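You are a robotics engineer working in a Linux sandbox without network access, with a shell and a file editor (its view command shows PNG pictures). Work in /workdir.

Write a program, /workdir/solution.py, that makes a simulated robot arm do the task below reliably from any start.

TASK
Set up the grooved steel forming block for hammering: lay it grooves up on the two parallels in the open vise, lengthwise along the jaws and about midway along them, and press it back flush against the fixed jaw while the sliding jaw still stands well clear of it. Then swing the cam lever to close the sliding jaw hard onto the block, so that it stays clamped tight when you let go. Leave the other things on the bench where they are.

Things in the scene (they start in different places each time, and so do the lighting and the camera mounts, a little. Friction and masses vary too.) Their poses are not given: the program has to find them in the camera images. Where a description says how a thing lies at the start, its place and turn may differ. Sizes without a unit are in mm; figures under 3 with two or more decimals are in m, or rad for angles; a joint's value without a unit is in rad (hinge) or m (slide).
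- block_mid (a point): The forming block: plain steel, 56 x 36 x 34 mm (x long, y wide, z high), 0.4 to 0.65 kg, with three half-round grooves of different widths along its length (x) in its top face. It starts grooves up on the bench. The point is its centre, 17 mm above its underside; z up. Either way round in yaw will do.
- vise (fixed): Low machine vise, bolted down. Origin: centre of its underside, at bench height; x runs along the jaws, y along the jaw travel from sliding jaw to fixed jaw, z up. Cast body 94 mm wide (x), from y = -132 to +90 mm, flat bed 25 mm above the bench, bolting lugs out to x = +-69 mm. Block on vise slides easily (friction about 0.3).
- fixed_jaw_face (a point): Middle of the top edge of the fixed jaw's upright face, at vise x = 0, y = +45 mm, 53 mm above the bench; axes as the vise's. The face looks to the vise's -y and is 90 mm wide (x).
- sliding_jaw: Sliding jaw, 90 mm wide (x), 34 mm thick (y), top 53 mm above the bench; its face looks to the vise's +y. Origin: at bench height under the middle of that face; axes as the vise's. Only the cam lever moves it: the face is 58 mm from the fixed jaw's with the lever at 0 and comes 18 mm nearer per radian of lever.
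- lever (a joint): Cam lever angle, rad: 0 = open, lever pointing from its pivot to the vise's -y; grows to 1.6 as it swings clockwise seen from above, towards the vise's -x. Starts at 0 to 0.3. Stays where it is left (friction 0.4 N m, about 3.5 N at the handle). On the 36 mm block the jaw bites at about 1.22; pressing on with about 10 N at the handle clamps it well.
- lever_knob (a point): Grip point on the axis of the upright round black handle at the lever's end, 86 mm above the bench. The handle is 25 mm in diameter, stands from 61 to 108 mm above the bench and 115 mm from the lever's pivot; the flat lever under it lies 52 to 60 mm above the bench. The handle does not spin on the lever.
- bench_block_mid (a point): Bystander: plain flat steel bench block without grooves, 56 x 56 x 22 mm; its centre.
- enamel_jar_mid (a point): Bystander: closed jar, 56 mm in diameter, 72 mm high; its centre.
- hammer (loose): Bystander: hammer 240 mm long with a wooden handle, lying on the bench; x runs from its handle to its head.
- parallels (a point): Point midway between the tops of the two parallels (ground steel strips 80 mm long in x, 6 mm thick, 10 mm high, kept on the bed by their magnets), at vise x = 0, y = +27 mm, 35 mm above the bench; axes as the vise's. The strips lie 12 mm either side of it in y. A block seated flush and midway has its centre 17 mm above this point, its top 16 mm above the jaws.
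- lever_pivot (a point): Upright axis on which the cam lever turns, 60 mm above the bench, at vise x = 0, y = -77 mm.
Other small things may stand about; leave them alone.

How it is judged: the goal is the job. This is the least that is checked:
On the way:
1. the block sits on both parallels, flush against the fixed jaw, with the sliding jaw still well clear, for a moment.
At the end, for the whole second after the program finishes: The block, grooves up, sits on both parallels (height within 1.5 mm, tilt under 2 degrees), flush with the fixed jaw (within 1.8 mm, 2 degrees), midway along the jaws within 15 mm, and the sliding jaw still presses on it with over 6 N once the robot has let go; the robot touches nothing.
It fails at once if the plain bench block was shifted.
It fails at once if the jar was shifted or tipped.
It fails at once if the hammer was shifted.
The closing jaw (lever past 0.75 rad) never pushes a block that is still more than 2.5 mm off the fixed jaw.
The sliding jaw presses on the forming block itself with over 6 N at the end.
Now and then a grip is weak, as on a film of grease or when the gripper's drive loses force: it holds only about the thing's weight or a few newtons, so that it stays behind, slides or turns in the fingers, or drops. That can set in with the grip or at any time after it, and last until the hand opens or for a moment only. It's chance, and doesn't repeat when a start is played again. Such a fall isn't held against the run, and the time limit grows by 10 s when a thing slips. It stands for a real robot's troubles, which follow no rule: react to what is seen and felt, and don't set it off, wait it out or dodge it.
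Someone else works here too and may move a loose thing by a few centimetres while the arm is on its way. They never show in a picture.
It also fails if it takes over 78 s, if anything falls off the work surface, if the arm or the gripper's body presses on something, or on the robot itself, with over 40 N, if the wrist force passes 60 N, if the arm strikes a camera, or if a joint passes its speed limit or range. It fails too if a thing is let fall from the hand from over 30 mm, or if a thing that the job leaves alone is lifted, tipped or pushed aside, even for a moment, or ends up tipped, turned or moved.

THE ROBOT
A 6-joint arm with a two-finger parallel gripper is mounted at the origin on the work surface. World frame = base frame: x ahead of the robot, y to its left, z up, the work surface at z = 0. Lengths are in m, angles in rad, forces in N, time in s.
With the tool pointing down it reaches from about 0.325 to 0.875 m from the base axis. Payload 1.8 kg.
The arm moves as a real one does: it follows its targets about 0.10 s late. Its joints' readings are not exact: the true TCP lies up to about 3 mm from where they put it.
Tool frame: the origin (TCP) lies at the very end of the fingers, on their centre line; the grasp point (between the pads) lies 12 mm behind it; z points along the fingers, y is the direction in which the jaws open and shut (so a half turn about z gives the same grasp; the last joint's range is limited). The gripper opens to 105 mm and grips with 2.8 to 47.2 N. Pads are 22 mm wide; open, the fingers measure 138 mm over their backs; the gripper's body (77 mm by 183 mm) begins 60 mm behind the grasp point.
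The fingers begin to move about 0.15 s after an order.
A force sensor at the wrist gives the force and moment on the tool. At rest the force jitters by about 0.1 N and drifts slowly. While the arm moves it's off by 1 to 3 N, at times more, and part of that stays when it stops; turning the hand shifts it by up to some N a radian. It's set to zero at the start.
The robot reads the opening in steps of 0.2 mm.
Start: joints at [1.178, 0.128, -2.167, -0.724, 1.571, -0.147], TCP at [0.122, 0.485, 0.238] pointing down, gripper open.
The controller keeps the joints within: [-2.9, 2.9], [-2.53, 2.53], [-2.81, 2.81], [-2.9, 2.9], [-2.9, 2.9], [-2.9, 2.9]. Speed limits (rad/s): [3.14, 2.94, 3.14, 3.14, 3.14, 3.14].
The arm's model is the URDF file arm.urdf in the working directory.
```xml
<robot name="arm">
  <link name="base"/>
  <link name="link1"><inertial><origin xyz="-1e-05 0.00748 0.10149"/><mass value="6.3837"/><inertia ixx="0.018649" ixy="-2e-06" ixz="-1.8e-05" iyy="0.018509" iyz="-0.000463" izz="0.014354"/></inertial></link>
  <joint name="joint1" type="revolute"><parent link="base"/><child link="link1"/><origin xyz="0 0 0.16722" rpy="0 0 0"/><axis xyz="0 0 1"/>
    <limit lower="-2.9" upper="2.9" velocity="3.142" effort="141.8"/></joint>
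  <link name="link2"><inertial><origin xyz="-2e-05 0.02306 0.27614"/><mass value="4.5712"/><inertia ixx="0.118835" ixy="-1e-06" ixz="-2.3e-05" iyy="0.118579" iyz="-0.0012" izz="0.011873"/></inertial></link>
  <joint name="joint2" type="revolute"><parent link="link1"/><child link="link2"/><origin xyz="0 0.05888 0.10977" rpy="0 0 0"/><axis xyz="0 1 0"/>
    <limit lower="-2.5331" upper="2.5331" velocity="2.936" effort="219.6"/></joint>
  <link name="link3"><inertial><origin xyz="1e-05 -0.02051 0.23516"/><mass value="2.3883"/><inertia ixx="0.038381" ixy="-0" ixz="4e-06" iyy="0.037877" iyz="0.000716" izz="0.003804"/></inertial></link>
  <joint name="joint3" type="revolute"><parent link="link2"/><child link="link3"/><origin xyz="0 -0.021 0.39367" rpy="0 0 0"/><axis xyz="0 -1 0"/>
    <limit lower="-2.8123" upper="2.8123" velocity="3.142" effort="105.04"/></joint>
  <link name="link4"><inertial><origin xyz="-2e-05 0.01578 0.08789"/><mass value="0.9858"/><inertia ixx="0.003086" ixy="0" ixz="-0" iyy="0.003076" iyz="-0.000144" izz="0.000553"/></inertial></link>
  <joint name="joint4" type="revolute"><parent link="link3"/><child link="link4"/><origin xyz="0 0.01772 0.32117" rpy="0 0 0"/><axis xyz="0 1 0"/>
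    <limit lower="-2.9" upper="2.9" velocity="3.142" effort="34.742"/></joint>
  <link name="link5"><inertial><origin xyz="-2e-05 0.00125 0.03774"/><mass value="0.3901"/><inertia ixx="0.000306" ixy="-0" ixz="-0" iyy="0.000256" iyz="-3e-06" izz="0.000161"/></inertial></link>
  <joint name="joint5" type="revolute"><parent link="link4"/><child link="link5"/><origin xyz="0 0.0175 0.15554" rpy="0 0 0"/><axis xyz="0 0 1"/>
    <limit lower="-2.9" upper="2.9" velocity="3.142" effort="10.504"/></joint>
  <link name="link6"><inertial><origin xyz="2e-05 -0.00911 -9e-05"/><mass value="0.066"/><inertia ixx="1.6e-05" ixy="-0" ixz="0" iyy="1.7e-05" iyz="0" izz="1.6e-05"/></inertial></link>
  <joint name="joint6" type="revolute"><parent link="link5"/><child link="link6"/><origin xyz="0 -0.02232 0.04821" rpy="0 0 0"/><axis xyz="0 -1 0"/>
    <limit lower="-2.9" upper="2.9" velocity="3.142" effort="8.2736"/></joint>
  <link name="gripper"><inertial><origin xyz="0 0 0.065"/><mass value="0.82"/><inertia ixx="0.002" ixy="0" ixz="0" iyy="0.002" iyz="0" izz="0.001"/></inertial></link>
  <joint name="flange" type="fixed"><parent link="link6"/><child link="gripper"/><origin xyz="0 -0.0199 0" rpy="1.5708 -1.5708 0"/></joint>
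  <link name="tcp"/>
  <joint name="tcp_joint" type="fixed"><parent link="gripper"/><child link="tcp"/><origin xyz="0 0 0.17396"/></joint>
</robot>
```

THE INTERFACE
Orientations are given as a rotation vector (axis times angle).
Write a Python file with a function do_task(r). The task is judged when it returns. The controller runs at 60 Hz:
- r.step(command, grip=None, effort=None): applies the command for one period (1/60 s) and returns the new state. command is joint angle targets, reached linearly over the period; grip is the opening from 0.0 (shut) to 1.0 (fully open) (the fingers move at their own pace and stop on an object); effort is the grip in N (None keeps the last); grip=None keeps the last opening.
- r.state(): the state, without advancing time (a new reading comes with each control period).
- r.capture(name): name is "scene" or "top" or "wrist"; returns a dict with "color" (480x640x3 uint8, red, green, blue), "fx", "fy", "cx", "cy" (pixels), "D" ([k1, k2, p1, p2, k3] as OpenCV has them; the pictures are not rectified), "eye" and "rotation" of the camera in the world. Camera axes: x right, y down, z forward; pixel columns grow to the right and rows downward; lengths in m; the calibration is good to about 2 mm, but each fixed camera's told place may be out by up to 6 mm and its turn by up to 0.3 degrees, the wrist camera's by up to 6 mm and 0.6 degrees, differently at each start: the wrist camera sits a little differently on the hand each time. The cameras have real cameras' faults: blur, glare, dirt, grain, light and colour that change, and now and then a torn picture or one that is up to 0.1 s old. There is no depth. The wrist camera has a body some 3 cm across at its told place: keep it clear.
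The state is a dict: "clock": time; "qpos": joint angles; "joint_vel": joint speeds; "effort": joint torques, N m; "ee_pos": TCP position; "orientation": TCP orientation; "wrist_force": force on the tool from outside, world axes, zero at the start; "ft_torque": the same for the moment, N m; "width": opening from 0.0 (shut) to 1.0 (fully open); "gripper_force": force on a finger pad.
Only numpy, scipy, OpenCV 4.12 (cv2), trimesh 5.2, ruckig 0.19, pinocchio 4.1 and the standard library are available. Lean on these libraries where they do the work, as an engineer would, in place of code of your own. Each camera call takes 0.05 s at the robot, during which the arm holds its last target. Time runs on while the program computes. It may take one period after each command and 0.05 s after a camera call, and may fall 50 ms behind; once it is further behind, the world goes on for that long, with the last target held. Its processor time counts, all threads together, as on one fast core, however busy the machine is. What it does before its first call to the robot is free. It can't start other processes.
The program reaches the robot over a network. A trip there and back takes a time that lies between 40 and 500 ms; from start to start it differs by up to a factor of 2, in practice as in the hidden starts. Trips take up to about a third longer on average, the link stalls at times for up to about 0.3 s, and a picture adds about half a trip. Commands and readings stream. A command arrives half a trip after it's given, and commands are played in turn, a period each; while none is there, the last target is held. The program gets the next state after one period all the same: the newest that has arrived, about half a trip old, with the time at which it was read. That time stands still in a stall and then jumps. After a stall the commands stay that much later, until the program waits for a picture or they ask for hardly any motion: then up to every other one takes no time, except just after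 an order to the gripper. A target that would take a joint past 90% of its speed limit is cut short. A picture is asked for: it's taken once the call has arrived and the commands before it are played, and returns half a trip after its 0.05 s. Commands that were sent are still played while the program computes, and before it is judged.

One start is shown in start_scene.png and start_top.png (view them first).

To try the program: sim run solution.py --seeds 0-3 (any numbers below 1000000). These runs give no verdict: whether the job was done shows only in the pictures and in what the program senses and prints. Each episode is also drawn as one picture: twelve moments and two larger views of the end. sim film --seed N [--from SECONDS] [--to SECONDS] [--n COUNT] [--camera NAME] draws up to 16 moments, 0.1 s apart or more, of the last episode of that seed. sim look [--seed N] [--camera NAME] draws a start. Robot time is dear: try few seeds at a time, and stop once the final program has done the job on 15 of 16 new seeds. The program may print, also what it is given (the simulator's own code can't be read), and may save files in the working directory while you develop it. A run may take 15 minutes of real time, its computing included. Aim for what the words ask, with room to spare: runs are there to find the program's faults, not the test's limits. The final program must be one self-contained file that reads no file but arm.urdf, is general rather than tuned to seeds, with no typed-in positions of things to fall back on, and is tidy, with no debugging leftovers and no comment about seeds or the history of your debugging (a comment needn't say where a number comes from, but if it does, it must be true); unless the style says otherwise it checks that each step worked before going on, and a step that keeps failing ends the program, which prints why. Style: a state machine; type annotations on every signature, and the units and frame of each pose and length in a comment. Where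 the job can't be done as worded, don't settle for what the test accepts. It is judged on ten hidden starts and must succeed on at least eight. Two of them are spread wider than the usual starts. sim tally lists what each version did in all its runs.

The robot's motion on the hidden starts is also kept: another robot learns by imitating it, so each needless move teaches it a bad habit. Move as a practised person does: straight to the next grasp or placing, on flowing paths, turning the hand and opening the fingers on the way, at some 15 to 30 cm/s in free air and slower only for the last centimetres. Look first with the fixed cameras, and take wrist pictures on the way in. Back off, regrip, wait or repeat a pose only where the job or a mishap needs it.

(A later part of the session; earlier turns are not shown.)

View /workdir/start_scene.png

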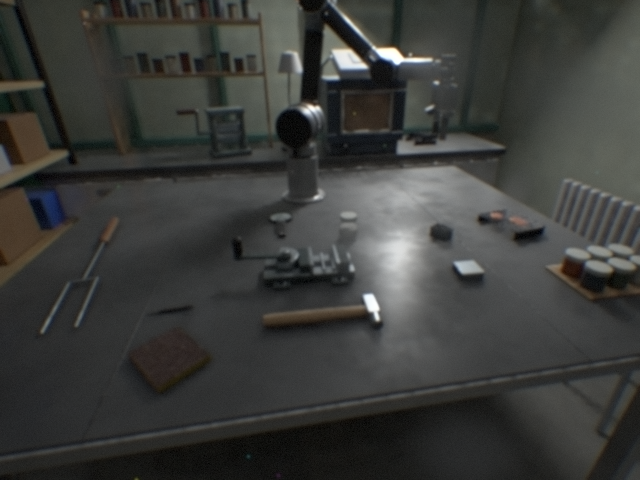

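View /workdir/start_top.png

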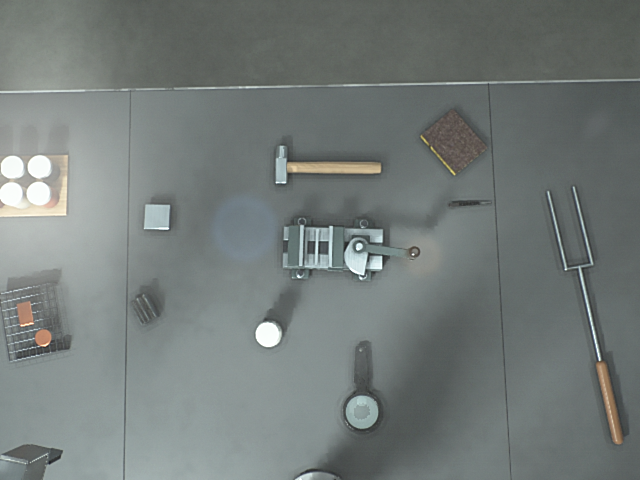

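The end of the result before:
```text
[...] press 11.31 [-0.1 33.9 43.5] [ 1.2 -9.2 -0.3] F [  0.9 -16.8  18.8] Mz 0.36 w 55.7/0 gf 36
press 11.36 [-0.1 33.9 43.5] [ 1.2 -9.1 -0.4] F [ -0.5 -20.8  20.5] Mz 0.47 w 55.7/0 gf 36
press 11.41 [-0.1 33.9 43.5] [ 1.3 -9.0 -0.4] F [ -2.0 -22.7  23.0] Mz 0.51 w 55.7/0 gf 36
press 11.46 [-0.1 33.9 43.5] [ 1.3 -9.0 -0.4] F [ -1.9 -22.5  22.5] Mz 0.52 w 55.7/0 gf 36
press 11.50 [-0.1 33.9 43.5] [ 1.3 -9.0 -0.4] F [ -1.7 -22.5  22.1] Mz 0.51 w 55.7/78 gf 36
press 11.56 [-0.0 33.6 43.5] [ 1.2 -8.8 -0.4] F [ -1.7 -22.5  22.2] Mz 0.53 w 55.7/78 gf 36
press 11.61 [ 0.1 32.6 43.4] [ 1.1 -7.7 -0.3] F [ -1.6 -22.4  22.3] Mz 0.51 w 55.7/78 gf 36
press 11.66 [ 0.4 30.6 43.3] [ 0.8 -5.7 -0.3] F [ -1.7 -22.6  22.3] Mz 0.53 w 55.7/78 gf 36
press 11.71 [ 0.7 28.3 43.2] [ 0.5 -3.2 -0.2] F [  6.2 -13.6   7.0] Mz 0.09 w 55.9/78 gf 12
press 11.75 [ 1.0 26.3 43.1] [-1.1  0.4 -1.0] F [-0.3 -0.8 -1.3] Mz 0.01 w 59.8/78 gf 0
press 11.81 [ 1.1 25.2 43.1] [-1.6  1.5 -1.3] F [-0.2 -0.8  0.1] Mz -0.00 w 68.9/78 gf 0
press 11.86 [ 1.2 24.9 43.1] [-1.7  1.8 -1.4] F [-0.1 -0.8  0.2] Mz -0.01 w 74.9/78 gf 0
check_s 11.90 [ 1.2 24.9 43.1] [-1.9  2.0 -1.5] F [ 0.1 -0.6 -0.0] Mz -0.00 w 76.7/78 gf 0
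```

```bash
cd /workdir; python3 - <<'E'
import pickle,numpy as np,itertools
for k in range(8):
    L,P=pickle.load(open(f'rec/{k}.pkl','rb'));t=np.array([l[3]['clock'] for l in L]);d=np.diff(t);i=0;o=[]
    for z,g in itertools.groupby(d==0):
        n=len(list(g))
        if z:o.append((round(float(t[i]),2),n))
        i+=n
    print(k,len(o),np.bincount([n for _,n in o]),[x for x in o if x[1]>2])
E
cat > dev/hook_cal.py <<'E'
    def cal():
        j.survey();a=j.arm;xy=apply(j.vise,SEAT)[:2];y=j.vise_yaw();o=[]
        for yy,off in((y,0),(y-np.pi/2,0),(y-np.pi,0)):
            a.move([Leg(hand_at(xy,.125,yy))]);a.hold(.5);v,l,f=fit_vise(j.look(),j.vise,j.lever,.014,.05)
            print(f,(np.linalg.inv(j.vise)@v@np.r_[SEAT,1])[:3]*1e3-SEAT*1e3,yaw_of(v))
    j.run=cal
E
cat > dev/hook.sh <<'E'
cd /workdir; cat dev/src.py > dev/exp.py; sed "/#HOOK/r dev/hook_$1.py" dev/rec.py >> dev/exp.py; sim run dev/exp.py --seeds $2
E
bash dev/hook.sh cal 3-5
```

```text
0 7 [0 6 0 0 1] [(15.53, 4)]
1 2 [0 0 0 0 2] [(9.45, 4), (16.4, 4)]
2 1 [0 0 0 0 0 0 0 0 0 0 0 1] [(3.97, 11)]
3 2 [0 0 1 0 1] [(7.32, 4)]
4 0 [] []
5 2 [0 0 0 0 1 0 1] [(3.68, 4), (15.26, 6)]
6 3 [0 0 1 0 0 0 0 0 1 0 0 0 0 1] [(0.95, 13), (12.22, 8)]
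7 3 [0 0 0 1 1 0 0 0 0 0 0 0 0 0 0 1] [(11.37, 15), (11.93, 4), (15.22, 3)]
seed 3: ran (10.27 s, 0.22 s of it while the program computed)
  peaks (forces smoothed over 0.04 s; joint_speed as a share of its limit): {'wrist_N': 0.88, 'joint_speed': 0.45}; upsets: ['block was moved 25 mm at 1.4 s']
  printed:
    mount [-0.602 -0.762  3.162] [-0.041  0.135  0.073] 0.9
    top [ 0.609 -0.103] 0.029962630166639005 0.00044807706361491115 0.8695652173913043 (0.3913470506668091, array([0.426, 0.324, 2.88 ])) 0.25213658809661865 [0.421 0.116]
    0.8055555555555556 [-0.275  6.652  0.4  ] 0.011596723339081466
    0.8032786885245902 [-0.271  6.836 -0.333] 0.01535207123100638
    0.7758620689655172 [0.581 6.126 0.209] 0.01603337589998938
    rec 10 survey 0.0
seed 4: ran (9.92 s, 0.2 s of it while the program computed)
  peaks (forces smoothed over 0.04 s; joint_speed as a share of its limit): {'wrist_N': 0.88, 'joint_speed': 0.45}
  printed:
    mount [-0.274  1.925 -3.693] [-0.046  0.053  0.241] 0.95
    top [ 0.53  -0.028] -0.24258165527152525 0.2081428404324355 0.8840579710144928 (0.7463101148605347, array([0.484, 0.368, 1.833])) 0.1332566887140274 [0.439 0.098]
    0.8703703703703703 [3.877 3.428 0.781] -0.24994466446322097
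    0.824 [3.872 3.301 0.119] -0.24893772798105399
    0.7192982456140351 [4.39  2.646 0.671] -0.2476477794939571
    rec 9 survey 0.0
seed 5: ran (9.46 s, 0.21 s of it while the program computed)
  peaks (forces smoothed over 0.04 s; joint_speed as a share of its limit): {'wrist_N': 0.88, 'joint_speed': 0.45}
  printed:
    mount [-1.416  4.018 -0.476] [-0.139 -0.015 -0.109] 0.9
    top [0.479 0.056] -0.13041911328740619 0.17061755866496775 0.9420289855072463 (0.44870272278785706, array([0.362, 0.352, 1.833])) 0.1455649733543396 [0.361 0.14 ]
    0.8240740740740741 [-0.058  1.494  0.42 ] -0.14825377035731982
    0.8790322580645161 [-0.195  1.39  -0.648] -0.144582856351864
    0.7589285714285714 [ 0.173  1.083 -0.388] -0.14873422656686242
    rec 8 survey 0.0
seed 3 drawn, picture: /workdir/pics/film_17_3.png
seed 4 drawn, picture: /workdir/pics/film_17_4.png
seed 5 drawn, picture: /workdir/pics/film_17_5.png
3 run
```

```bash
cd /workdir; python3 - <<'E'
s=open('dev/src.py').read()
def rep(a,b):
    global s
    assert s.count(a)==1,(s.count(a),a); s=s.replace(a,b)
rep('''        self.forces = deque([self.state["wrist_force"]], maxlen=12)  # world, N
''','''        self.forces = deque([self.state["wrist_force"]], maxlen=12)  # world, N
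        self.backlog = 0.0          # s by which stalls of the link have put the commands back
''')
rep('''        self.hand = np.array(hand)
        self.state = self.robot.step(self.joints, self.grip / FULL_OPENING, self.effort)
        self.forces.append(self.state["wrist_force"])
''','''        clock, still, self.hand = self.state["clock"], np.array_equal(hand, self.hand), np.array(hand)
        self.state = self.robot.step(self.joints, self.grip / FULL_OPENING, self.effort)
        if self.state["clock"] == clock:
            self.backlog += PERIOD
        else:
            self.forces.append(self.state["wrist_force"])
            if still:
                self.backlog = max(0.0, self.backlog - PERIOD / 2)

    def capture(self, camera: str) -> dict[str, Any]:
        """A picture. Waiting for it lets the link catch up."""
        shot = self.robot.capture(camera)
        self.state, self.backlog = self.robot.state(), 0.0
        return shot
''')
a=s.index("    def follow(");b=s.index("    def move(")
s=s[:a]+'''    def follow(self, path: Callable[[float], Array], duration: float, stop: Callable[[], bool]) -> bool:
        """Plays hands along a path in time (s). Brakes and returns True once `stop` holds."""
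        clock, rate, speed, braking = 0.0, 1.0, 0.0, 0.0
        while clock < duration and rate > 0:
            before = self.hand
            if speed < 0.025 and self.backlog > 0.05 and not braking:
                self.step(before)       # feeling for a contact needs prompt readings and commands
            else:
                clock += rate * PERIOD
                self.step(path(clock))
            speed = np.linalg.norm(self.hand[:3] - before[:3]) / PERIOD
            if not braking and stop():
                braking = BRAKING * PERIOD / max(speed, 1e-3)
            rate -= braking
        return braking > 0

'''+s[b:]
rep('''        """Runs through overlapping legs without halting between them; True if `stop` ended it."""''','''        """Runs through overlapping legs without halting between them; True if `stop` ended it.
        `hand_of` can bend the path: it maps each hand on it to the one commanded."""''')
a=s.index("    def close(");b=s.index("    def let_go(")
s=s[:a]+'''    def close(self, effort: float) -> float:
        """Shuts the fingers with an effort (N) and returns the opening (m) at which they stop."""
        self.grip, self.effort = 0.0, effort
        start, openings = self.opening, {}

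        def stopped() -> bool:
            openings[self.state["clock"]] = self.opening
            recent = list(openings.values())[-4:]
            return len(recent) == 4 and np.ptp(recent) < 0.0003 and self.opening < start - 0.003

        self.hold(2.0, stopped)
        return self.opening

'''+s[b:]
rep('''        self.move([Leg(np.r_[self.position, self.hand[3:]])])
''','''        self.move([Leg(np.r_[self.position, self.hand[3:]])])
''')
a=s.index("    fit = np.array([0, 0, 0, lever, 0])");b=s.index("    fit, found = view.refine(model, fit, np.array([0.004, 0.004, 0.04, swing")
s=s[:a]+'''    fit = view.scan(model, np.array([0, 0, 0, lever, 0]), [NONE, steps(reach, 33), steps(0.05, 7)])
    fit = view.scan(model, fit, [steps(reach, 33), steps(reach / 16, 3), steps(0.01, 3)])
    fit = view.scan(model, fit, [NONE, NONE, NONE, steps(swing, 21)])
'''+s[b:]
rep("UP = np.array([0.0, 0.0, 1.0])      # world\n","NONE = np.zeros(1)                  # the offsets of a parameter that isn't searched\n")
a=s.index("FAST, NEAR, CREEP");b=s.index("TRIES = 4")
s=s[:a]+'''BLOCK_OPENING, HANDLE_OPENING = 0.078, 0.052    # of the fingers on the way in and out
HANDLE_PLAY = 0.004                 # left between the fingers, so that the handle can't bind
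FAST, NEAR, CREEP = 0.28, 0.14, 0.012
BRAKING = 2.0                       # m/s^2
BLOCK_GRIP, HANDLE_GRIP = 36.0, 16.0
TOUCH_FORCE, CLAMP_FORCE, STRIKE_FORCE = 4.0, 12.0, 10.0
STEEL_FRICTION = 0.3
'''+s[b:]
rep('''def best_cells(score: Array, xy: Array, turn: Array, count: int) -> list[tuple[float, Array]]:
    """The highest separate peaks of a map's score, as (score, [x, y, yaw]; world, m and rad)."""
    places = []
    for _ in range(count):
        cell = np.unravel_index(np.argmax(score), score.shape)
        places.append((float(score[cell]), np.r_[xy[cell], turn[cell]]))
        score = np.where(np.linalg.norm(xy - xy[cell], axis=-1) < 0.04, -np.inf, score)
    return places


''','')
rep('''    def find_grooves(self, count: int) -> list[tuple[float, Array]]:
        """The likeliest places of the grooved face, as (score, [x, y, yaw]; world, m and rad)."""''','''    def find_grooves(self) -> tuple[Array, float]:
        """The likeliest pose (world) of a block whose grooved face lies in the map, and its score."""''')
rep('''        return best_cells(np.where(inside, best - self.unlike_block(), -np.inf), self.xy, turn, count)
''','''        best = np.where(inside, best - self.unlike_block(), -np.inf)
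        cell = np.unravel_index(np.argmax(best), best.shape)
        return planar(*self.xy[cell], turn[cell], self.z - BLOCK_SIZE[2] / 2), float(best[cell])
''')
rep("self.cell, self.floor = cell, view.floor","self.z, self.cell, self.floor = z, cell, view.floor")
rep('''    return max(fits, key=lambda each: each[0])[1:]
''','''    return max(fits, key=lambda each: each[0])[1:]


def find_block(view: View, xy: Array, vise: Array) -> Array | None:
    """The pose (world) of the block, if it lies grooves up near xy (world, m) in a wrist view:
    level on the bench, or, after a mishap, anyhow on the vise at the pose `vise` (world)."""
    places = [Map(view, xy - 0.11, xy + 0.11, BLOCK_SIZE[2], 0.0015).find_grooves()]
    if on_vise(vise, xy, 0.05):
        places += [Map(view, xy - 0.11, xy + 0.11, z + BLOCK_SIZE[2], 0.0015).find_grooves()
                   for z in (PARALLELS_TOP - 0.007, PARALLELS_TOP, JAW_TOP)]
    fits = []
    for guess, score in places:
        if score < 0.25 or on_vise(vise, guess[:2, 3], 0.0) != (guess[2, 3] > BLOCK_SIZE[2]):
            continue
        if guess[2, 3] < BLOCK_SIZE[2]:
            fits.append(fit_block(view, guess, [steps(0.008, 9), steps(0.003, 9), NONE, NONE, NONE, steps(0.08, 9)],
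                                  np.array([0.004, 0.003, 0.002, 0.003, 0.003, 0.05])))
        else:
            fits.append(fit_block(view, guess, [steps(0.006, 5), steps(0.003, 7), NONE, steps(0.45, 7), NONE, steps(0.08, 7)],
                                  np.array([0.004, 0.003, 0.005, 0.1, 0.02, 0.05]), top_only=True))
    block, found = max(fits, key=lambda each: each[1], default=(None, 0.0))
    print('block', [round(p[1], 2) for p in places], [round(f[1], 2) for f in fits])  #DBG
    return block if found > 0.55 else None


def on_vise(vise: Array, xy: Array, margin: float) -> bool:
    """Whether xy (world, m) lies within `margin` m of the body of the vise at a pose (world)."""
    x, y, _ = apply(np.linalg.inv(vise), [xy[0], xy[1], 0])
    return bool(abs(x) < 0.047 + margin and -0.132 - margin < y < 0.090 + margin)
''')
a=s.index("class State(Enum)")
s=s[:a]+'''class State(Enum):
    SURVEY = auto()
    SIGHT_BLOCK = auto()
    STAND_BACK = auto()
    GRASP = auto()
    CARRY = auto()
    SIGHT_VISE = auto()
    SEAT = auto()
    PRESS = auto()
    CHECK_SEAT = auto()
    REACH_HANDLE = auto()
    CLAMP = auto()
    CHECK_CLAMP = auto()
    DONE = auto()


class Setback(Exception):
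    """A step didn't work; the job goes on from the state `resume`."""

    def __init__(self, why: str, resume: State) -> None:
        super().__init__(why)
        self.resume = resume


class Job:
    """The state machine. Each state's method does one step, checks it and names the next."""

    def __init__(self, robot: Any) -> None:
        self.arm = Arm(robot)
        self.home = self.arm.hand                   # hand that leaves the top camera's view free
        self.look_z = LOOK_Z                        # world z (m) from which the block is sighted
        self.mount: Array | None = None             # wrist camera's true pose in its told frame
        self.vise: Array | None = None              # pose (world)
        self.lever = 0.0                            # rad
        self.block = np.eye(4)                      # pose (world)
        self.held = np.eye(4)                       # the block's pose in the tool frame
        self.hanging = np.zeros(3)                  # force (world, N) with the block hanging free
        self.jar = np.zeros(2)                      # world x, y (m)
        self.misses: list[Array] = []               # poses (world) at which there was no block

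    def run(self) -> None:
        """Steps through the states until the job is done or one step has failed too often."""
        state, failures = State.SURVEY, dict.fromkeys(State, 0)
        while state is not State.DONE:
            try:
                state = getattr(self, state.name.lower())()
            except Setback as setback:
                failures[state] += 1
                print(f"{self.arm.state['clock']:.1f} s, {state.name}: {setback}")
                if failures[state] >= TRIES:
                    print(f"Giving up: {state.name} failed {TRIES} times.")
                    return
                state = setback.resume
        print("The block is seated and clamped.")

    # Helpers of the states.

    def look(self) -> View:
        """A wrist picture taken at rest, with the fingers and the hand masked out."""
        self.arm.settle()
        view = View(self.arm.capture("wrist"), self.mount)
        for side in (1, -1):
            finger = (FINGER_CORNERS + [0, self.arm.opening / 2, 0]) * [1, side, 1]
            view.hide(apply(self.arm.tool, finger))
        view.hide(apply(self.arm.tool, HAND_CORNERS))
        return view

    def vise_yaw(self) -> float:
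        """The hand's yaw (world, rad) that holds the block along the jaws, camera over the fixed jaw."""
        return hand_yaw(yaw_of(self.vise), self.vise[:2, 3], wrap(yaw_of(self.vise) + np.pi / 2))

    def grasp_opening(self) -> float:
        """The opening (m) for the block: roomy, but clear of a jar that stands off one of its ends."""
        along, across, _ = np.abs(apply(np.linalg.inv(self.block), [*self.jar, 0]))
        room = along - JAR_RADIUS - FINGER_THICKNESS - 0.006 if across < JAR_RADIUS + 0.017 else np.inf
        return float(np.clip(2 * room, BLOCK_SIZE[0] + 0.007, BLOCK_OPENING))

    def landing(self) -> Array:
        """Where the block's centre is set down (world, m): a little short of the fixed jaw."""
        return apply(self.vise, SEAT - [0, 0.0055, 0])

    def on_handle(self, lever: float, z: float) -> Array:
        """The hand at world height z (m) on the handle's axis, for a lever angle (rad)."""
        xy = apply(self.vise @ planar(0, PIVOT_Y, -lever), [0, -LEVER_LENGTH, 0])
        return hand_at(xy, z, self.vise_yaw() - lever)

    def block_lost(self) -> bool:
        """Whether the fingers have shut further than the block allows. Notes where it is till then."""
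        lost = self.arm.opening < BLOCK_SIZE[0] - 0.003
        if not lost:
            self.block = self.arm.tool @ self.held
        return lost

    def pick_up_again(self, why: str) -> Setback:
        """Opens the hand and sends the job back to sighting the block where it was last."""
        self.arm.let_go(BLOCK_OPENING)
        if on_vise(self.vise, self.block[:2, 3], 0.05):
            self.look_z = OVER_HANDLE_Z
        return Setback(why, State.SIGHT_BLOCK)

    # The states.

    def survey(self) -> State:
        """Finds the wrist camera's place on the hand, and the vise, the jar and the block from above."""
        if self.mount is None:
            mount, found = fit_mount(View(self.arm.capture("wrist")), self.arm.tool, self.arm.opening)
            print('mount', mount[:3, 3] * 1e3, found)  #DBG
            if found < 0.55:
                raise Setback("the fingers don't show in the wrist picture", State.SURVEY)
            self.mount = mount
        view = View(self.arm.capture("top"))
        if self.vise is None:
            guess = Map(view, BENCH_LOW, BENCH_HIGH, 0.045, 0.005).find_vise()
            vise, self.lever, found = fit_vise(view, guess, 0.15, 0.007, 0.18)
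            print('top', vise[:2, 3], round(yaw_of(vise), 3), round(self.lever, 3), round(found, 2))  #DBG
            if found < 0.6:
                raise Setback("the vise doesn't show in the top picture", State.SURVEY)
            self.vise = planar(vise[0, 3], vise[1, 3], yaw_of(vise))
        self.jar = Map(view, BENCH_LOW, BENCH_HIGH - [0, 0.08], JAR_TOP, 0.003).find_jar()
        view.hide(apply(self.vise, VISE_CORNERS))
        for miss in self.misses:
            view.hide(apply(miss, BLOCK_CORNERS))
        self.block, score = Map(view, BENCH_LOW, BENCH_HIGH, BLOCK_SIZE[2], 0.002).find_grooves()
        print('top block', self.block[:2, 3], round(score, 2), self.jar)  #DBG
        if score < 0.05:
            raise Setback("the block's grooves don't show in the top picture", State.SURVEY)
        return State.SIGHT_BLOCK

    def sight_block(self) -> State:
        """Goes over the block and takes its pose from the wrist camera; it may have been moved."""
        arm, xy = self.arm, self.block[:2, 3]
        arm.grip = self.grasp_opening()
        legs = [Leg(hand_at(xy, self.look_z, hand_yaw(yaw_of(self.block), xy, self.vise_yaw())))]
        if arm.hand[2] < self.look_z - 0.01:
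            legs.insert(0, Leg(hand_at(arm.hand, self.look_z, arm.hand[3]), FAST, 0.02))
        arm.move(legs)
        for _ in range(2):
            block = find_block(self.look(), xy, self.vise)
            if block is not None:
                print('   moved', (block[:3, 3] - self.block[:3, 3]) * 1e3, round(wrap(yaw_of(block) - yaw_of(self.block), np.pi), 3), block[:3, 2])  #DBG
                self.block = block
                return State.GRASP
        self.misses.append(self.block)
        raise Setback("no block with its grooves up shows in the wrist picture", State.STAND_BACK)

    def stand_back(self) -> State:
        """Takes the arm out of the top camera's view."""
        self.arm.move([Leg(self.home)])
        self.arm.settle()
        return State.SURVEY

    def grasp(self) -> State:
        """Takes the block by its ends, which leaves its long sides free for the jaws."""
        arm, xy = self.arm, self.block[:2, 3]
        yaw = hand_yaw(yaw_of(self.block), xy, arm.hand[3])
        z = BLOCK_SIZE[2] / 2 - TIPS_BELOW_CENTRE
        if on_vise(self.vise, xy, 0.0):
            z = max(self.block[2, 3] - TIPS_BELOW_CENTRE, PARALLELS_TOP + 0.006)
        arm.grip, free = self.grasp_opening(), arm.force(12)
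        if arm.move([Leg(hand_at(xy, arm.hand[2] - 0.012, yaw), 0.2, 0.015), Leg(hand_at(xy, z, yaw), NEAR)],
                    lambda: (arm.force() - free)[2] > STRIKE_FORCE):
            raise self.pick_up_again("the fingers struck something on the way down")
        width = arm.close(BLOCK_GRIP)
        if abs(width - BLOCK_SIZE[0]) > 0.003:
            raise self.pick_up_again(f"the fingers shut to {width / MM:.0f} mm, not on the block's ends")
        self.held = np.linalg.inv(arm.tool) @ self.block
        self.held[1, 3] = 0.0
        seated = np.linalg.inv(self.vise) @ self.block
        if np.all(np.abs(seated[:3, 3] - SEAT) < [0.008, 0.011, 0.004]) and seated[2, 2] > 0.99:
            self.hanging = free - [0, 0, 5.0]
            return State.PRESS
        return State.CARRY

    def carry(self) -> State:
        """Lifts the block and brings it over the vise."""
        arm = self.arm
        lift = hand_at(arm.hand, max(CARRY_Z, arm.hand[2] + 0.03), arm.hand[3])
        if arm.move([Leg(lift, 0.22, 0.03), Leg(hand_at(self.landing(), CARRY_Z, self.vise_yaw()))], self.block_lost):
            raise self.pick_up_again("the block slipped out of the fingers")
        return State.SIGHT_VISE

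    def sight_vise(self) -> State:
        """Measures, in one wrist picture, how the block sits in the fingers and where the vise is."""
        view = self.look()
        if self.block_lost():
            raise self.pick_up_again("the block slipped out of the fingers")
        tool = self.arm.tool
        block, found = fit_held(view, tool, self.held)
        if found < 0.55:
            raise Setback("the block doesn't show in the fingers", State.SIGHT_VISE)
        self.held = np.linalg.inv(tool) @ block
        print('held', round(found, 2), self.held[:3, 3] * 1e3, self.held[:3, 2])  #DBG
        view.hide(apply(block, 1.1 * BLOCK_CORNERS))
        vise, _, found = fit_vise(view, self.vise, self.lever, 0.016, 0.02)
        print('vise', round(found, 2), (vise - self.vise)[:3, 3] * 1e3, round(yaw_of(vise) - yaw_of(self.vise), 3))  #DBG
        if found < 0.55:
            raise Setback("the vise doesn't show in the wrist picture", State.SIGHT_VISE)
        self.lever += wrap(yaw_of(vise) - yaw_of(self.vise))    # the lever's heading was seen well
        self.vise = vise
        return State.SEAT

    def seat(self) -> State:
        """Lowers the block, level, until it is felt to rest on the parallels."""
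        arm, yaw = self.arm, self.vise_yaw()
        turned = np.arctan2(self.held[0, 2], -self.held[2, 2])      # rad, of the block between the pads
        pitch = float(np.clip(turned, -0.5, 0.5)) if abs(turned) > 0.035 else 0.0
        tcp = self.landing() - apply(tool_pose(hand_at(np.zeros(2), 0, yaw, pitch)), self.held[:3, 3])
        self.hanging = arm.force(12)
        touched = arm.move([Leg(hand_at(tcp, arm.hand[2] - 0.012, yaw, pitch), NEAR, 0.012),
                            Leg(hand_at(tcp, tcp[2] + 0.004, yaw, pitch), NEAR, 0.002),
                            Leg(hand_at(tcp, tcp[2] - 0.009, yaw, pitch), CREEP)],
                           lambda: self.block_lost() or (arm.force(2) - self.hanging)[2] > TOUCH_FORCE + (
                               STRIKE_FORCE if arm.position[2] > tcp[2] + 0.008 else 0.0))
        print('down', touched, arm.state['clock'], (arm.position - tcp) * 1e3, pitch)  #DBG
        if self.block_lost():
            raise self.pick_up_again("the block slipped out of the fingers")
        if not touched:
            raise self.pick_up_again("the parallels weren't felt under the block")
        if arm.position[2] > tcp[2] + 0.012:
            raise Setback("the block met something above the parallels", State.CARRY)
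        return State.PRESS

    def press(self) -> State:
        """Slides the block back until it is felt to bear on the fixed jaw, and lets go."""
        arm, back, start = self.arm, self.vise[:3, 1], self.arm.position
        resting = hand_at(arm.hand, start[2] + 0.0008, arm.hand[3], arm.hand[4])
        gap = SEAT[1] - apply(np.linalg.inv(self.vise) @ arm.tool, self.held[:3, 3])[1]

        def beyond() -> float:
            return float((arm.position - start) @ back - gap)

        def bears() -> bool:
            force = arm.force() - self.hanging
            return beyond() > -0.003 and -force @ back > TOUCH_FORCE + STEEL_FRICTION * max(force[2], 0.0)

        arm.move([Leg(resting, NEAR, 1.0), Leg(resting + np.r_[(gap + 0.018) * back, 0, 0], 0.018)],
                 lambda: bears() or beyond() > 0.004 or self.block_lost())
        arm.hold(0.2)
        print('back', bears(), arm.state['clock'], round(gap * 1e3, 1), round(beyond() * 1e3, 1), (arm.force() - self.hanging) @ self.vise[:3, :3], arm.opening)  #DBG
        arm.let_go(BLOCK_OPENING)
        return State.CHECK_SEAT

    def check_seat(self) -> State:
        """Rises from the block and makes sure that it lies flush before the jaw is closed."""
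        arm = self.arm
        arm.move([Leg(hand_at(arm.hand, max(LOOK_Z, arm.hand[2] + 0.02), arm.hand[3]), 0.22)])
        for _ in range(2):
            seated = fit_seated(self.look(), self.vise, self.lever)
            if seated is not None:
                break
        else:
            raise self.pick_up_again("the block doesn't show level on the parallels")
        self.block = self.vise @ seated
        along, gap, skew = seated[0, 3], SEAT[1] - seated[1, 3], wrap(yaw_of(seated), np.pi)
        print('seated', round(along * 1e3, 1), round(gap * 1e3, 2), round(skew, 3))  #DBG
        if abs(along) > 0.010 or gap > 0.0014 or abs(skew) > 0.025:
            raise Setback(f"the block lies {gap / MM:.1f} mm off the fixed jaw, {along / MM:.0f} mm from midway, "
                          f"{np.degrees(skew):.1f} degrees askew", State.GRASP)
        return State.REACH_HANDLE

    def reach_handle(self) -> State:
        """Comes down round the lever's handle, one finger ahead of it and one behind."""
        arm = self.arm
        arm.grip, free = HANDLE_OPENING, arm.force(12)
        if arm.move([Leg(hand_at(arm.hand, OVER_HANDLE_Z, arm.hand[3]), FAST, 1.0),
                     Leg(self.on_handle(self.lever, OVER_HANDLE_Z), FAST, 0.02),
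                     Leg(self.on_handle(self.lever, HANDLE_GRIP_Z), NEAR)],
                    lambda: (arm.force() - free)[2] > STRIKE_FORCE):
            raise Setback("the fingers struck something on the way to the handle", State.CHECK_CLAMP)
        return State.CLAMP

    def clamp(self) -> State:
        """Swings the lever, turning the hand with it, until the jaw bites, and presses on."""
        arm, free, zero = self.arm, self.arm.force(12), self.vise_yaw()
        arm.grip, arm.effort = HANDLE_DIAMETER + HANDLE_PLAY, HANDLE_GRIP

        def lever() -> float:
            """The lever's angle (rad) with the handle on the trailing finger."""
            x, y, _ = apply(np.linalg.inv(self.vise), arm.position)
            return float(np.arctan2(-x, PIVOT_Y - y) - (arm.opening - HANDLE_DIAMETER) / 2 / LEVER_LENGTH)

        def push() -> float:
            return float((arm.force() - free) @ (self.vise @ planar(0, 0, -lever()))[:3, 0])

        def tight() -> bool:
            return push() > CLAMP_FORCE + (STRIKE_FORCE if lever() < LEVER_BITE - 0.1 else 0.0)

        def yields() -> bool:
            return arm.state["gripper_force"] > 0.2 and arm.opening > HANDLE_OPENING + 0.004

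        bitten = arm.move([Leg(self.on_handle(max(self.lever, LEVER_BITE), HANDLE_GRIP_Z), FAST, 0.003),
                           Leg(self.on_handle(LEVER_BITE + 0.28, HANDLE_GRIP_Z), 0.021)],
                          lambda: tight() or yields(), lambda hand: self.on_handle(zero - hand[3], HANDLE_GRIP_Z))
        arm.hold(0.2)
        self.lever, force = lever(), push()
        print('clamp', bitten, arm.state['clock'], round(self.lever, 3), round(force, 1), round(arm.opening * 1e3, 1), arm.force() - free)  #DBG
        arm.let_go(min(max(HANDLE_OPENING, arm.opening + 0.008), FULL_OPENING))
        if force < CLAMP_FORCE - 2 or abs(self.lever - LEVER_BITE) > 0.12:
            arm.grip = HANDLE_OPENING
            arm.move([Leg(self.on_handle(self.lever, HANDLE_GRIP_Z), NEAR)])
            arm.settle()
            raise Setback(f"the lever stopped at {self.lever:.2f} rad under {force:.0f} N", State.CLAMP)
        return State.CHECK_CLAMP

    def check_clamp(self) -> State:
        """Lifts the hand off the handle and looks whether the lever has stayed shut."""
        arm = self.arm
        arm.move([Leg(hand_at(arm.hand, OVER_HANDLE_Z + 0.005, arm.hand[3]), 0.22)])
        view = self.look()
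        view.hide(apply(self.block, 1.1 * BLOCK_CORNERS))
        _, lever, found = fit_vise(view, self.vise, self.lever, 0.004, 0.15)
        print('end', round(found, 2), round(lever, 3))  #DBG
        if found < 0.4:
            raise Setback("the lever doesn't show in the wrist picture", State.CHECK_CLAMP)
        self.lever = lever
        if lever < LEVER_BITE - 0.06:
            raise Setback(f"the lever stands at {lever:.2f} rad", State.REACH_HANDLE)
        return State.DONE


def do_task(r: Any) -> None:
    """Does the job on the robot `r`."""
    Job(r).run()
'''
rep('''def on_vise(''','''def fit_held(view: View, tool: Array, held: Array) -> tuple[Array, float]:
    """The pose (world) of the block in the fingers and the share of its edges found. `tool` is the
    tool's pose (world), `held` the block's (tool frame) before it may have slid or turned."""
    turn = np.arctan2(held[0, 2], -held[2, 2])
    guess = tool @ transform([held[0, 3], 0, held[2, 3]], [0, -turn, 0]) @ np.diag([1.0, -1, -1, 1]) @ planar(0, 0, np.pi / 2)
    spread = np.array([0.001, 0.004, 0.004, 0.06, 0.005, 0.005])
    block, found = fit_block(view, guess, [NONE, steps(0.004, 13), steps(0.004, 9)], spread)
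    if found < 0.8:
        slid = fit_block(view, guess, [NONE, steps(0.009, 21), steps(0.012, 13) - 0.009, steps(0.5, 11)], spread)
        return max((block, found), slid, key=lambda each: each[1])
    return block, found


def fit_seated(view: View, vise: Array, lever: float) -> Array | None:
    """The block's pose in the vise frame, if it shows level on the parallels. The vise, known to be
    near the pose `vise` (world) with its lever at `lever` (rad), is measured in the same picture."""
    block, found = fit_block(view, vise @ planar(SEAT[0], SEAT[1] - 0.004, 0, SEAT[2]),
                             [steps(0.012, 9), steps(0.007, 25), NONE, NONE, NONE, steps(0.06, 5)],
                             np.array([0.004, 0.003, 0.001, 0.005, 0.005, 0.04]), top_only=True)
    view.hide(apply(block, 1.05 * BLOCK_CORNERS[BLOCK_CORNERS[:, 2] > 0]))
    vise, _, vise_found = fit_vise(view, vise, lever, 0.004, 0.04)
    seated, eye = np.linalg.inv(vise) @ block, apply(np.linalg.inv(vise), view.pose[:3, 3])
    print('fit_seated', round(found, 2), round(vise_found, 2), (seated[:3, 3] - SEAT) * 1e3)  #DBG
    if found < 0.6 or vise_found < 0.55 or abs(seated[2, 3] - SEAT[2]) > 0.004:
        return None
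    # Distance is what a camera sees worst: the block's known height fixes it along the line of sight.
    sight = seated[:3, 3] + [0, 0, BLOCK_SIZE[2] / 2] - eye
    seated[:3, 3] += sight * (SEAT[2] - seated[2, 3]) / sight[2]
    return seated


def on_vise(''')
rep("OPEN_JAW_Y = -0.013                 # vise frame, the sliding jaw's face with the lever at 0\n","")
rep("FIXED_JAW_Y = 0.045                 # vise frame\n","")
open('dev/src.py','w').write(s)
E
cat > dev/replay.py <<'E'
from ov import *
import time,io,contextlib,glob
rng=np.random.default_rng(0)
def degrade(c,on):
    c=dict(c)
    if on:
        im=cv2.GaussianBlur(c['color'].astype('f'),(0,0),1.2)*.6
        c['color']=np.clip(im+cv2.GaussianBlur(rng.normal(0,8,im.shape),(0,0),.7),0,255).astype('u1')
    return c
def look(c,s,j):
    v=View(c,j['mount']);T=transform(s['ee_pos'],s['orientation'])
    for side in(1,-1):v.hide(apply(T,(FINGER_CORNERS+[0,s['width']*.105/2,0])*[1,side,1]))
    v.hide(apply(T,HAND_CORNERS));return v,T
if __name__=='__main__':
 for k in sys.argv[2:]:
  L,P=pickle.load(open(f'rec/{k}.pkl','rb'));o=k+' '
  for i,(tag,n,c,s,j) in enumerate(P):
    if n!='wrist':continue
    nx=P[min(i+1,len(P)-1)][4];c=degrade(c,int(sys.argv[1]));v,T=look(c,s,j);t=time.process_time()
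    with contextlib.redirect_stdout(io.StringIO()) as f:
      if tag=='survey':
        m,fo=fit_mount(View(c),T,.105);o+='M %.2f %.1f'%(fo,np.linalg.norm(m[:3,3]-P[-1][4]['mount'][:3,3])*1e3)
      if tag=='sight_block':
        b=find_block(v,j['block'][:2,3]+rng.uniform(-.02,.02,2),j['vise']);o+=f.getvalue().strip()+(' None' if b is None else ' %.1f'%(np.linalg.norm((b-nx['block'])[:2,3])*1e3))
      if tag in('carry','sight_vise'):
        h=nx['held'].copy();h[2,3]-=rng.uniform(0,.015);h[0,3]+=rng.uniform(-.005,.005);h[:3,:3]=transform([0,0,0],[0,rng.uniform(-.3,.3),0])[:3,:3]@h[:3,:3]
        b,fo=fit_held(v,T,h);hh=np.linalg.inv(T)@b;o+='H %.2f %.1f %.2f'%(fo,np.linalg.norm((hh-nx['held'])[:3,3])*1e3,hh[0,2])
        v.hide(apply(T@nx['held'],1.1*BLOCK_CORNERS));r=[]
        for _ in range(4):
            vv,_,fo=fit_vise(v,nx['vise']@planar(*rng.uniform(-.012,.012,2),rng.uniform(-.035,.035),-nx['vise'][2,3]),j['lever'],.016,.02);r.append((np.linalg.norm((vv-nx['vise'])[:2,3])*1e3,fo))
        o+=' V %.1f %.2f'%max(r)
      if tag=='check_seat':
        b=find_block(look(c,s,j)[0],apply(j['vise'],SEAT)[:2],j['vise']);o+=f.getvalue().strip()+(' None' if b is None else str(np.round((apply(np.linalg.inv(j['vise']),b[:3,3])-SEAT)*1e3))+'%.2f'%np.arccos(b[2,2]))
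        n0=len(f.getvalue());b=fit_seated(v,j['vise'],j['lever']);o+=' S '+f.getvalue()[n0+11:n0+20]+(' None' if b is None else ' gap %.2f'%((SEAT[1]-b[1,3])*1e3))
      if tag=='check_clamp':
        v.hide(apply(j['vise'],1.1*BLOCK_CORNERS+SEAT));_,l,fo=fit_vise(v,j['vise'],1.25,.004,.15);o+='E %.2f %.2f'%(fo,l)
    o+=' | '
  print(o)
E
python3 dev/replay.py 0 0 1 2 3 4 5 6 7;python3 dev/replay.py 1 0 1 2 3 4 5 6 7
```

```text
0 M 0.90 0.1 | block [0.87] [0.89] 0.0 | H 0.88 2.1 0.00 V 1.7 0.59 | block [0.32, 0.59, 0.59, 0.65] [0.89, 0.91, 0.76][ 2. -0.  0.]0.01 S 0.89 0.8  gap 0.56 | E 0.56 1.22 | 
1 M 0.93 0.2 | block [0.79] [0.95] 0.0 | H 0.93 0.9 0.01 V 0.1 0.73 | block [0.27, 0.47, 0.53, 0.59] [0.93, 0.93, 0.85][ 0. -2. -3.]0.03 S 0.83 0.83 gap 0.18 | E 0.71 1.24 | 
2 M 0.95 0.1 | block [0.94] [0.74] 0.0 | H 0.86 3.4 -0.05 V 0.3 0.89 | block [0.4, 0.48, 0.52, 0.57] [0.96, 0.98, 0.63][ 2. -1. -2.]0.01 S 0.83 0.86 gap -0.52 | E 0.72 1.24 | 
3 M 0.90 0.0 | block [0.96] [0.86] 0.1 | H 0.89 12.1 0.41 V 0.2 0.87 | block [0.26, 0.45, 0.46, 0.52] [0.85, 0.65, 0.83][ 3. -3. -4.]0.04 S 0.85 0.72 gap -0.22 | E 0.66 1.23 | 
4 M 0.93 0.0 | block [0.83] [0.91] 0.1 | H 0.92 6.5 -0.07 V 0.1 0.85 | block [0.25, 0.32, 0.39, 0.45] [0.52, 0.85, 0.74][ 1. -2.  0.]0.26 S 0.72 0.71 gap 0.18 | E 0.65 1.23 | 
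5 M 0.90 0.0 | block [0.84] [0.75] 0.0 | block [0.81] [0.86] 0.0 | H 0.92 5.4 -0.06 V 0.1 0.79 | block [0.28, 0.4, 0.46, 0.5] [0.89, 0.76, 0.93][ 4. 11. 21.]0.03 S 0.93 0.72 gap 0.42 | E 0.69 1.22 | 
6 M 0.88 0.0 | block [0.97] [0.88] 0.1 | H 0.70 3.4 -0.12 V 0.3 0.66 | block [0.33, 0.54, 0.61, 0.53] [0.78, 0.98, 0.8][ 0. -1. -1.]0.01 S 0.93 0.8  gap 0.06 | E 0.73 1.24 | 
7 M 0.90 0.1 | block [0.96] [0.91] 0.0 | H 0.77 4.4 -0.13 V 0.2 0.78 | block [0.27, 0.45, 0.39, 0.48] [0.43, 0.87, 0.8][ 1. -1. -2.]0.01 S 0.87 0.86 gap -0.17 | E 0.69 1.23 | 
0 M 0.45 0.3 | block [0.82] [0.65] 0.2 | H 0.64 1.3 0.00 V 0.2 0.51 | block [0.34, 0.59, 0.61, 0.6] [0.63, 0.63, 0.43][ 9. -4. -4.]0.05 S 0.67 0.51 None | E 0.52 1.24 | 
1 M 0.82 0.7 | block [0.77] [0.74] 0.2 | H 0.80 1.0 0.01 V 0.1 0.63 | block [0.36, 0.54, 0.58, 0.66] [0.67, 0.65, 0.5][ 0. -3. -5.]0.04 S 0.54 0.77 None | E 0.56 1.23 | 
2 M 0.90 0.1 | block [0.89] [0.51] None | H 0.95 3.2 0.01 V 0.5 0.69 | block [0.37, 0.51, 0.56, 0.57] [0.7, 0.61, 0.7][ 2.  1. -3.]0.21 S 0.59 0.71 None | E 0.60 1.23 | 
3 M 0.90 0.1 | block [0.73] [0.53] None | H 0.64 4.3 -0.05 V 0.3 0.68 | block [0.34, 0.49, 0.5, 0.57] [0.54, 0.74, 0.43][ 3. -2. -2.]0.01 S 0.65 0.7  gap -0.06 | E 0.52 1.22 | 
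4 M 0.88 0.0 | block [0.6] [0.56] 0.3 | H 0.56 4.0 -0.06 V 0.4 0.66 | block [0.21, 0.26, 0.3, 0.39] [0.35, 0.24, 0.35] None S 0.5 0.61  None | E 0.52 1.22 | 
5 M 0.75 0.2 | block [0.58] [0.44] None | block [0.66] [0.53] None | H 0.78 1.5 0.02 V 0.5 0.69 | block [0.3, 0.37, 0.45, 0.54] [0.72, 0.72, 0.72][ 1. -2. -3.]0.04 S 0.7 0.65  gap 0.30 | E 0.50 1.24 | 
6 M 0.88 0.2 | block [0.9] [0.61] 0.2 | H 0.65 2.8 0.09 V 0.5 0.61 | block [0.36, 0.56, 0.61, 0.57] [0.63, 0.43, 0.43][ 1. -2. -2.]0.03 S 0.67 0.74 gap -0.15 | E 0.53 1.23 | 
7 M 0.82 0.1 | block [0.91] [0.44] None | H 0.72 2.9 0.00 V 0.4 0.57 | block [0.33, 0.4, 0.36, 0.47] [0.37, 0.52, 0.57][ 4. 13. 20.]0.20 S 0.5 0.72  None | E 0.52 1.24 |
```

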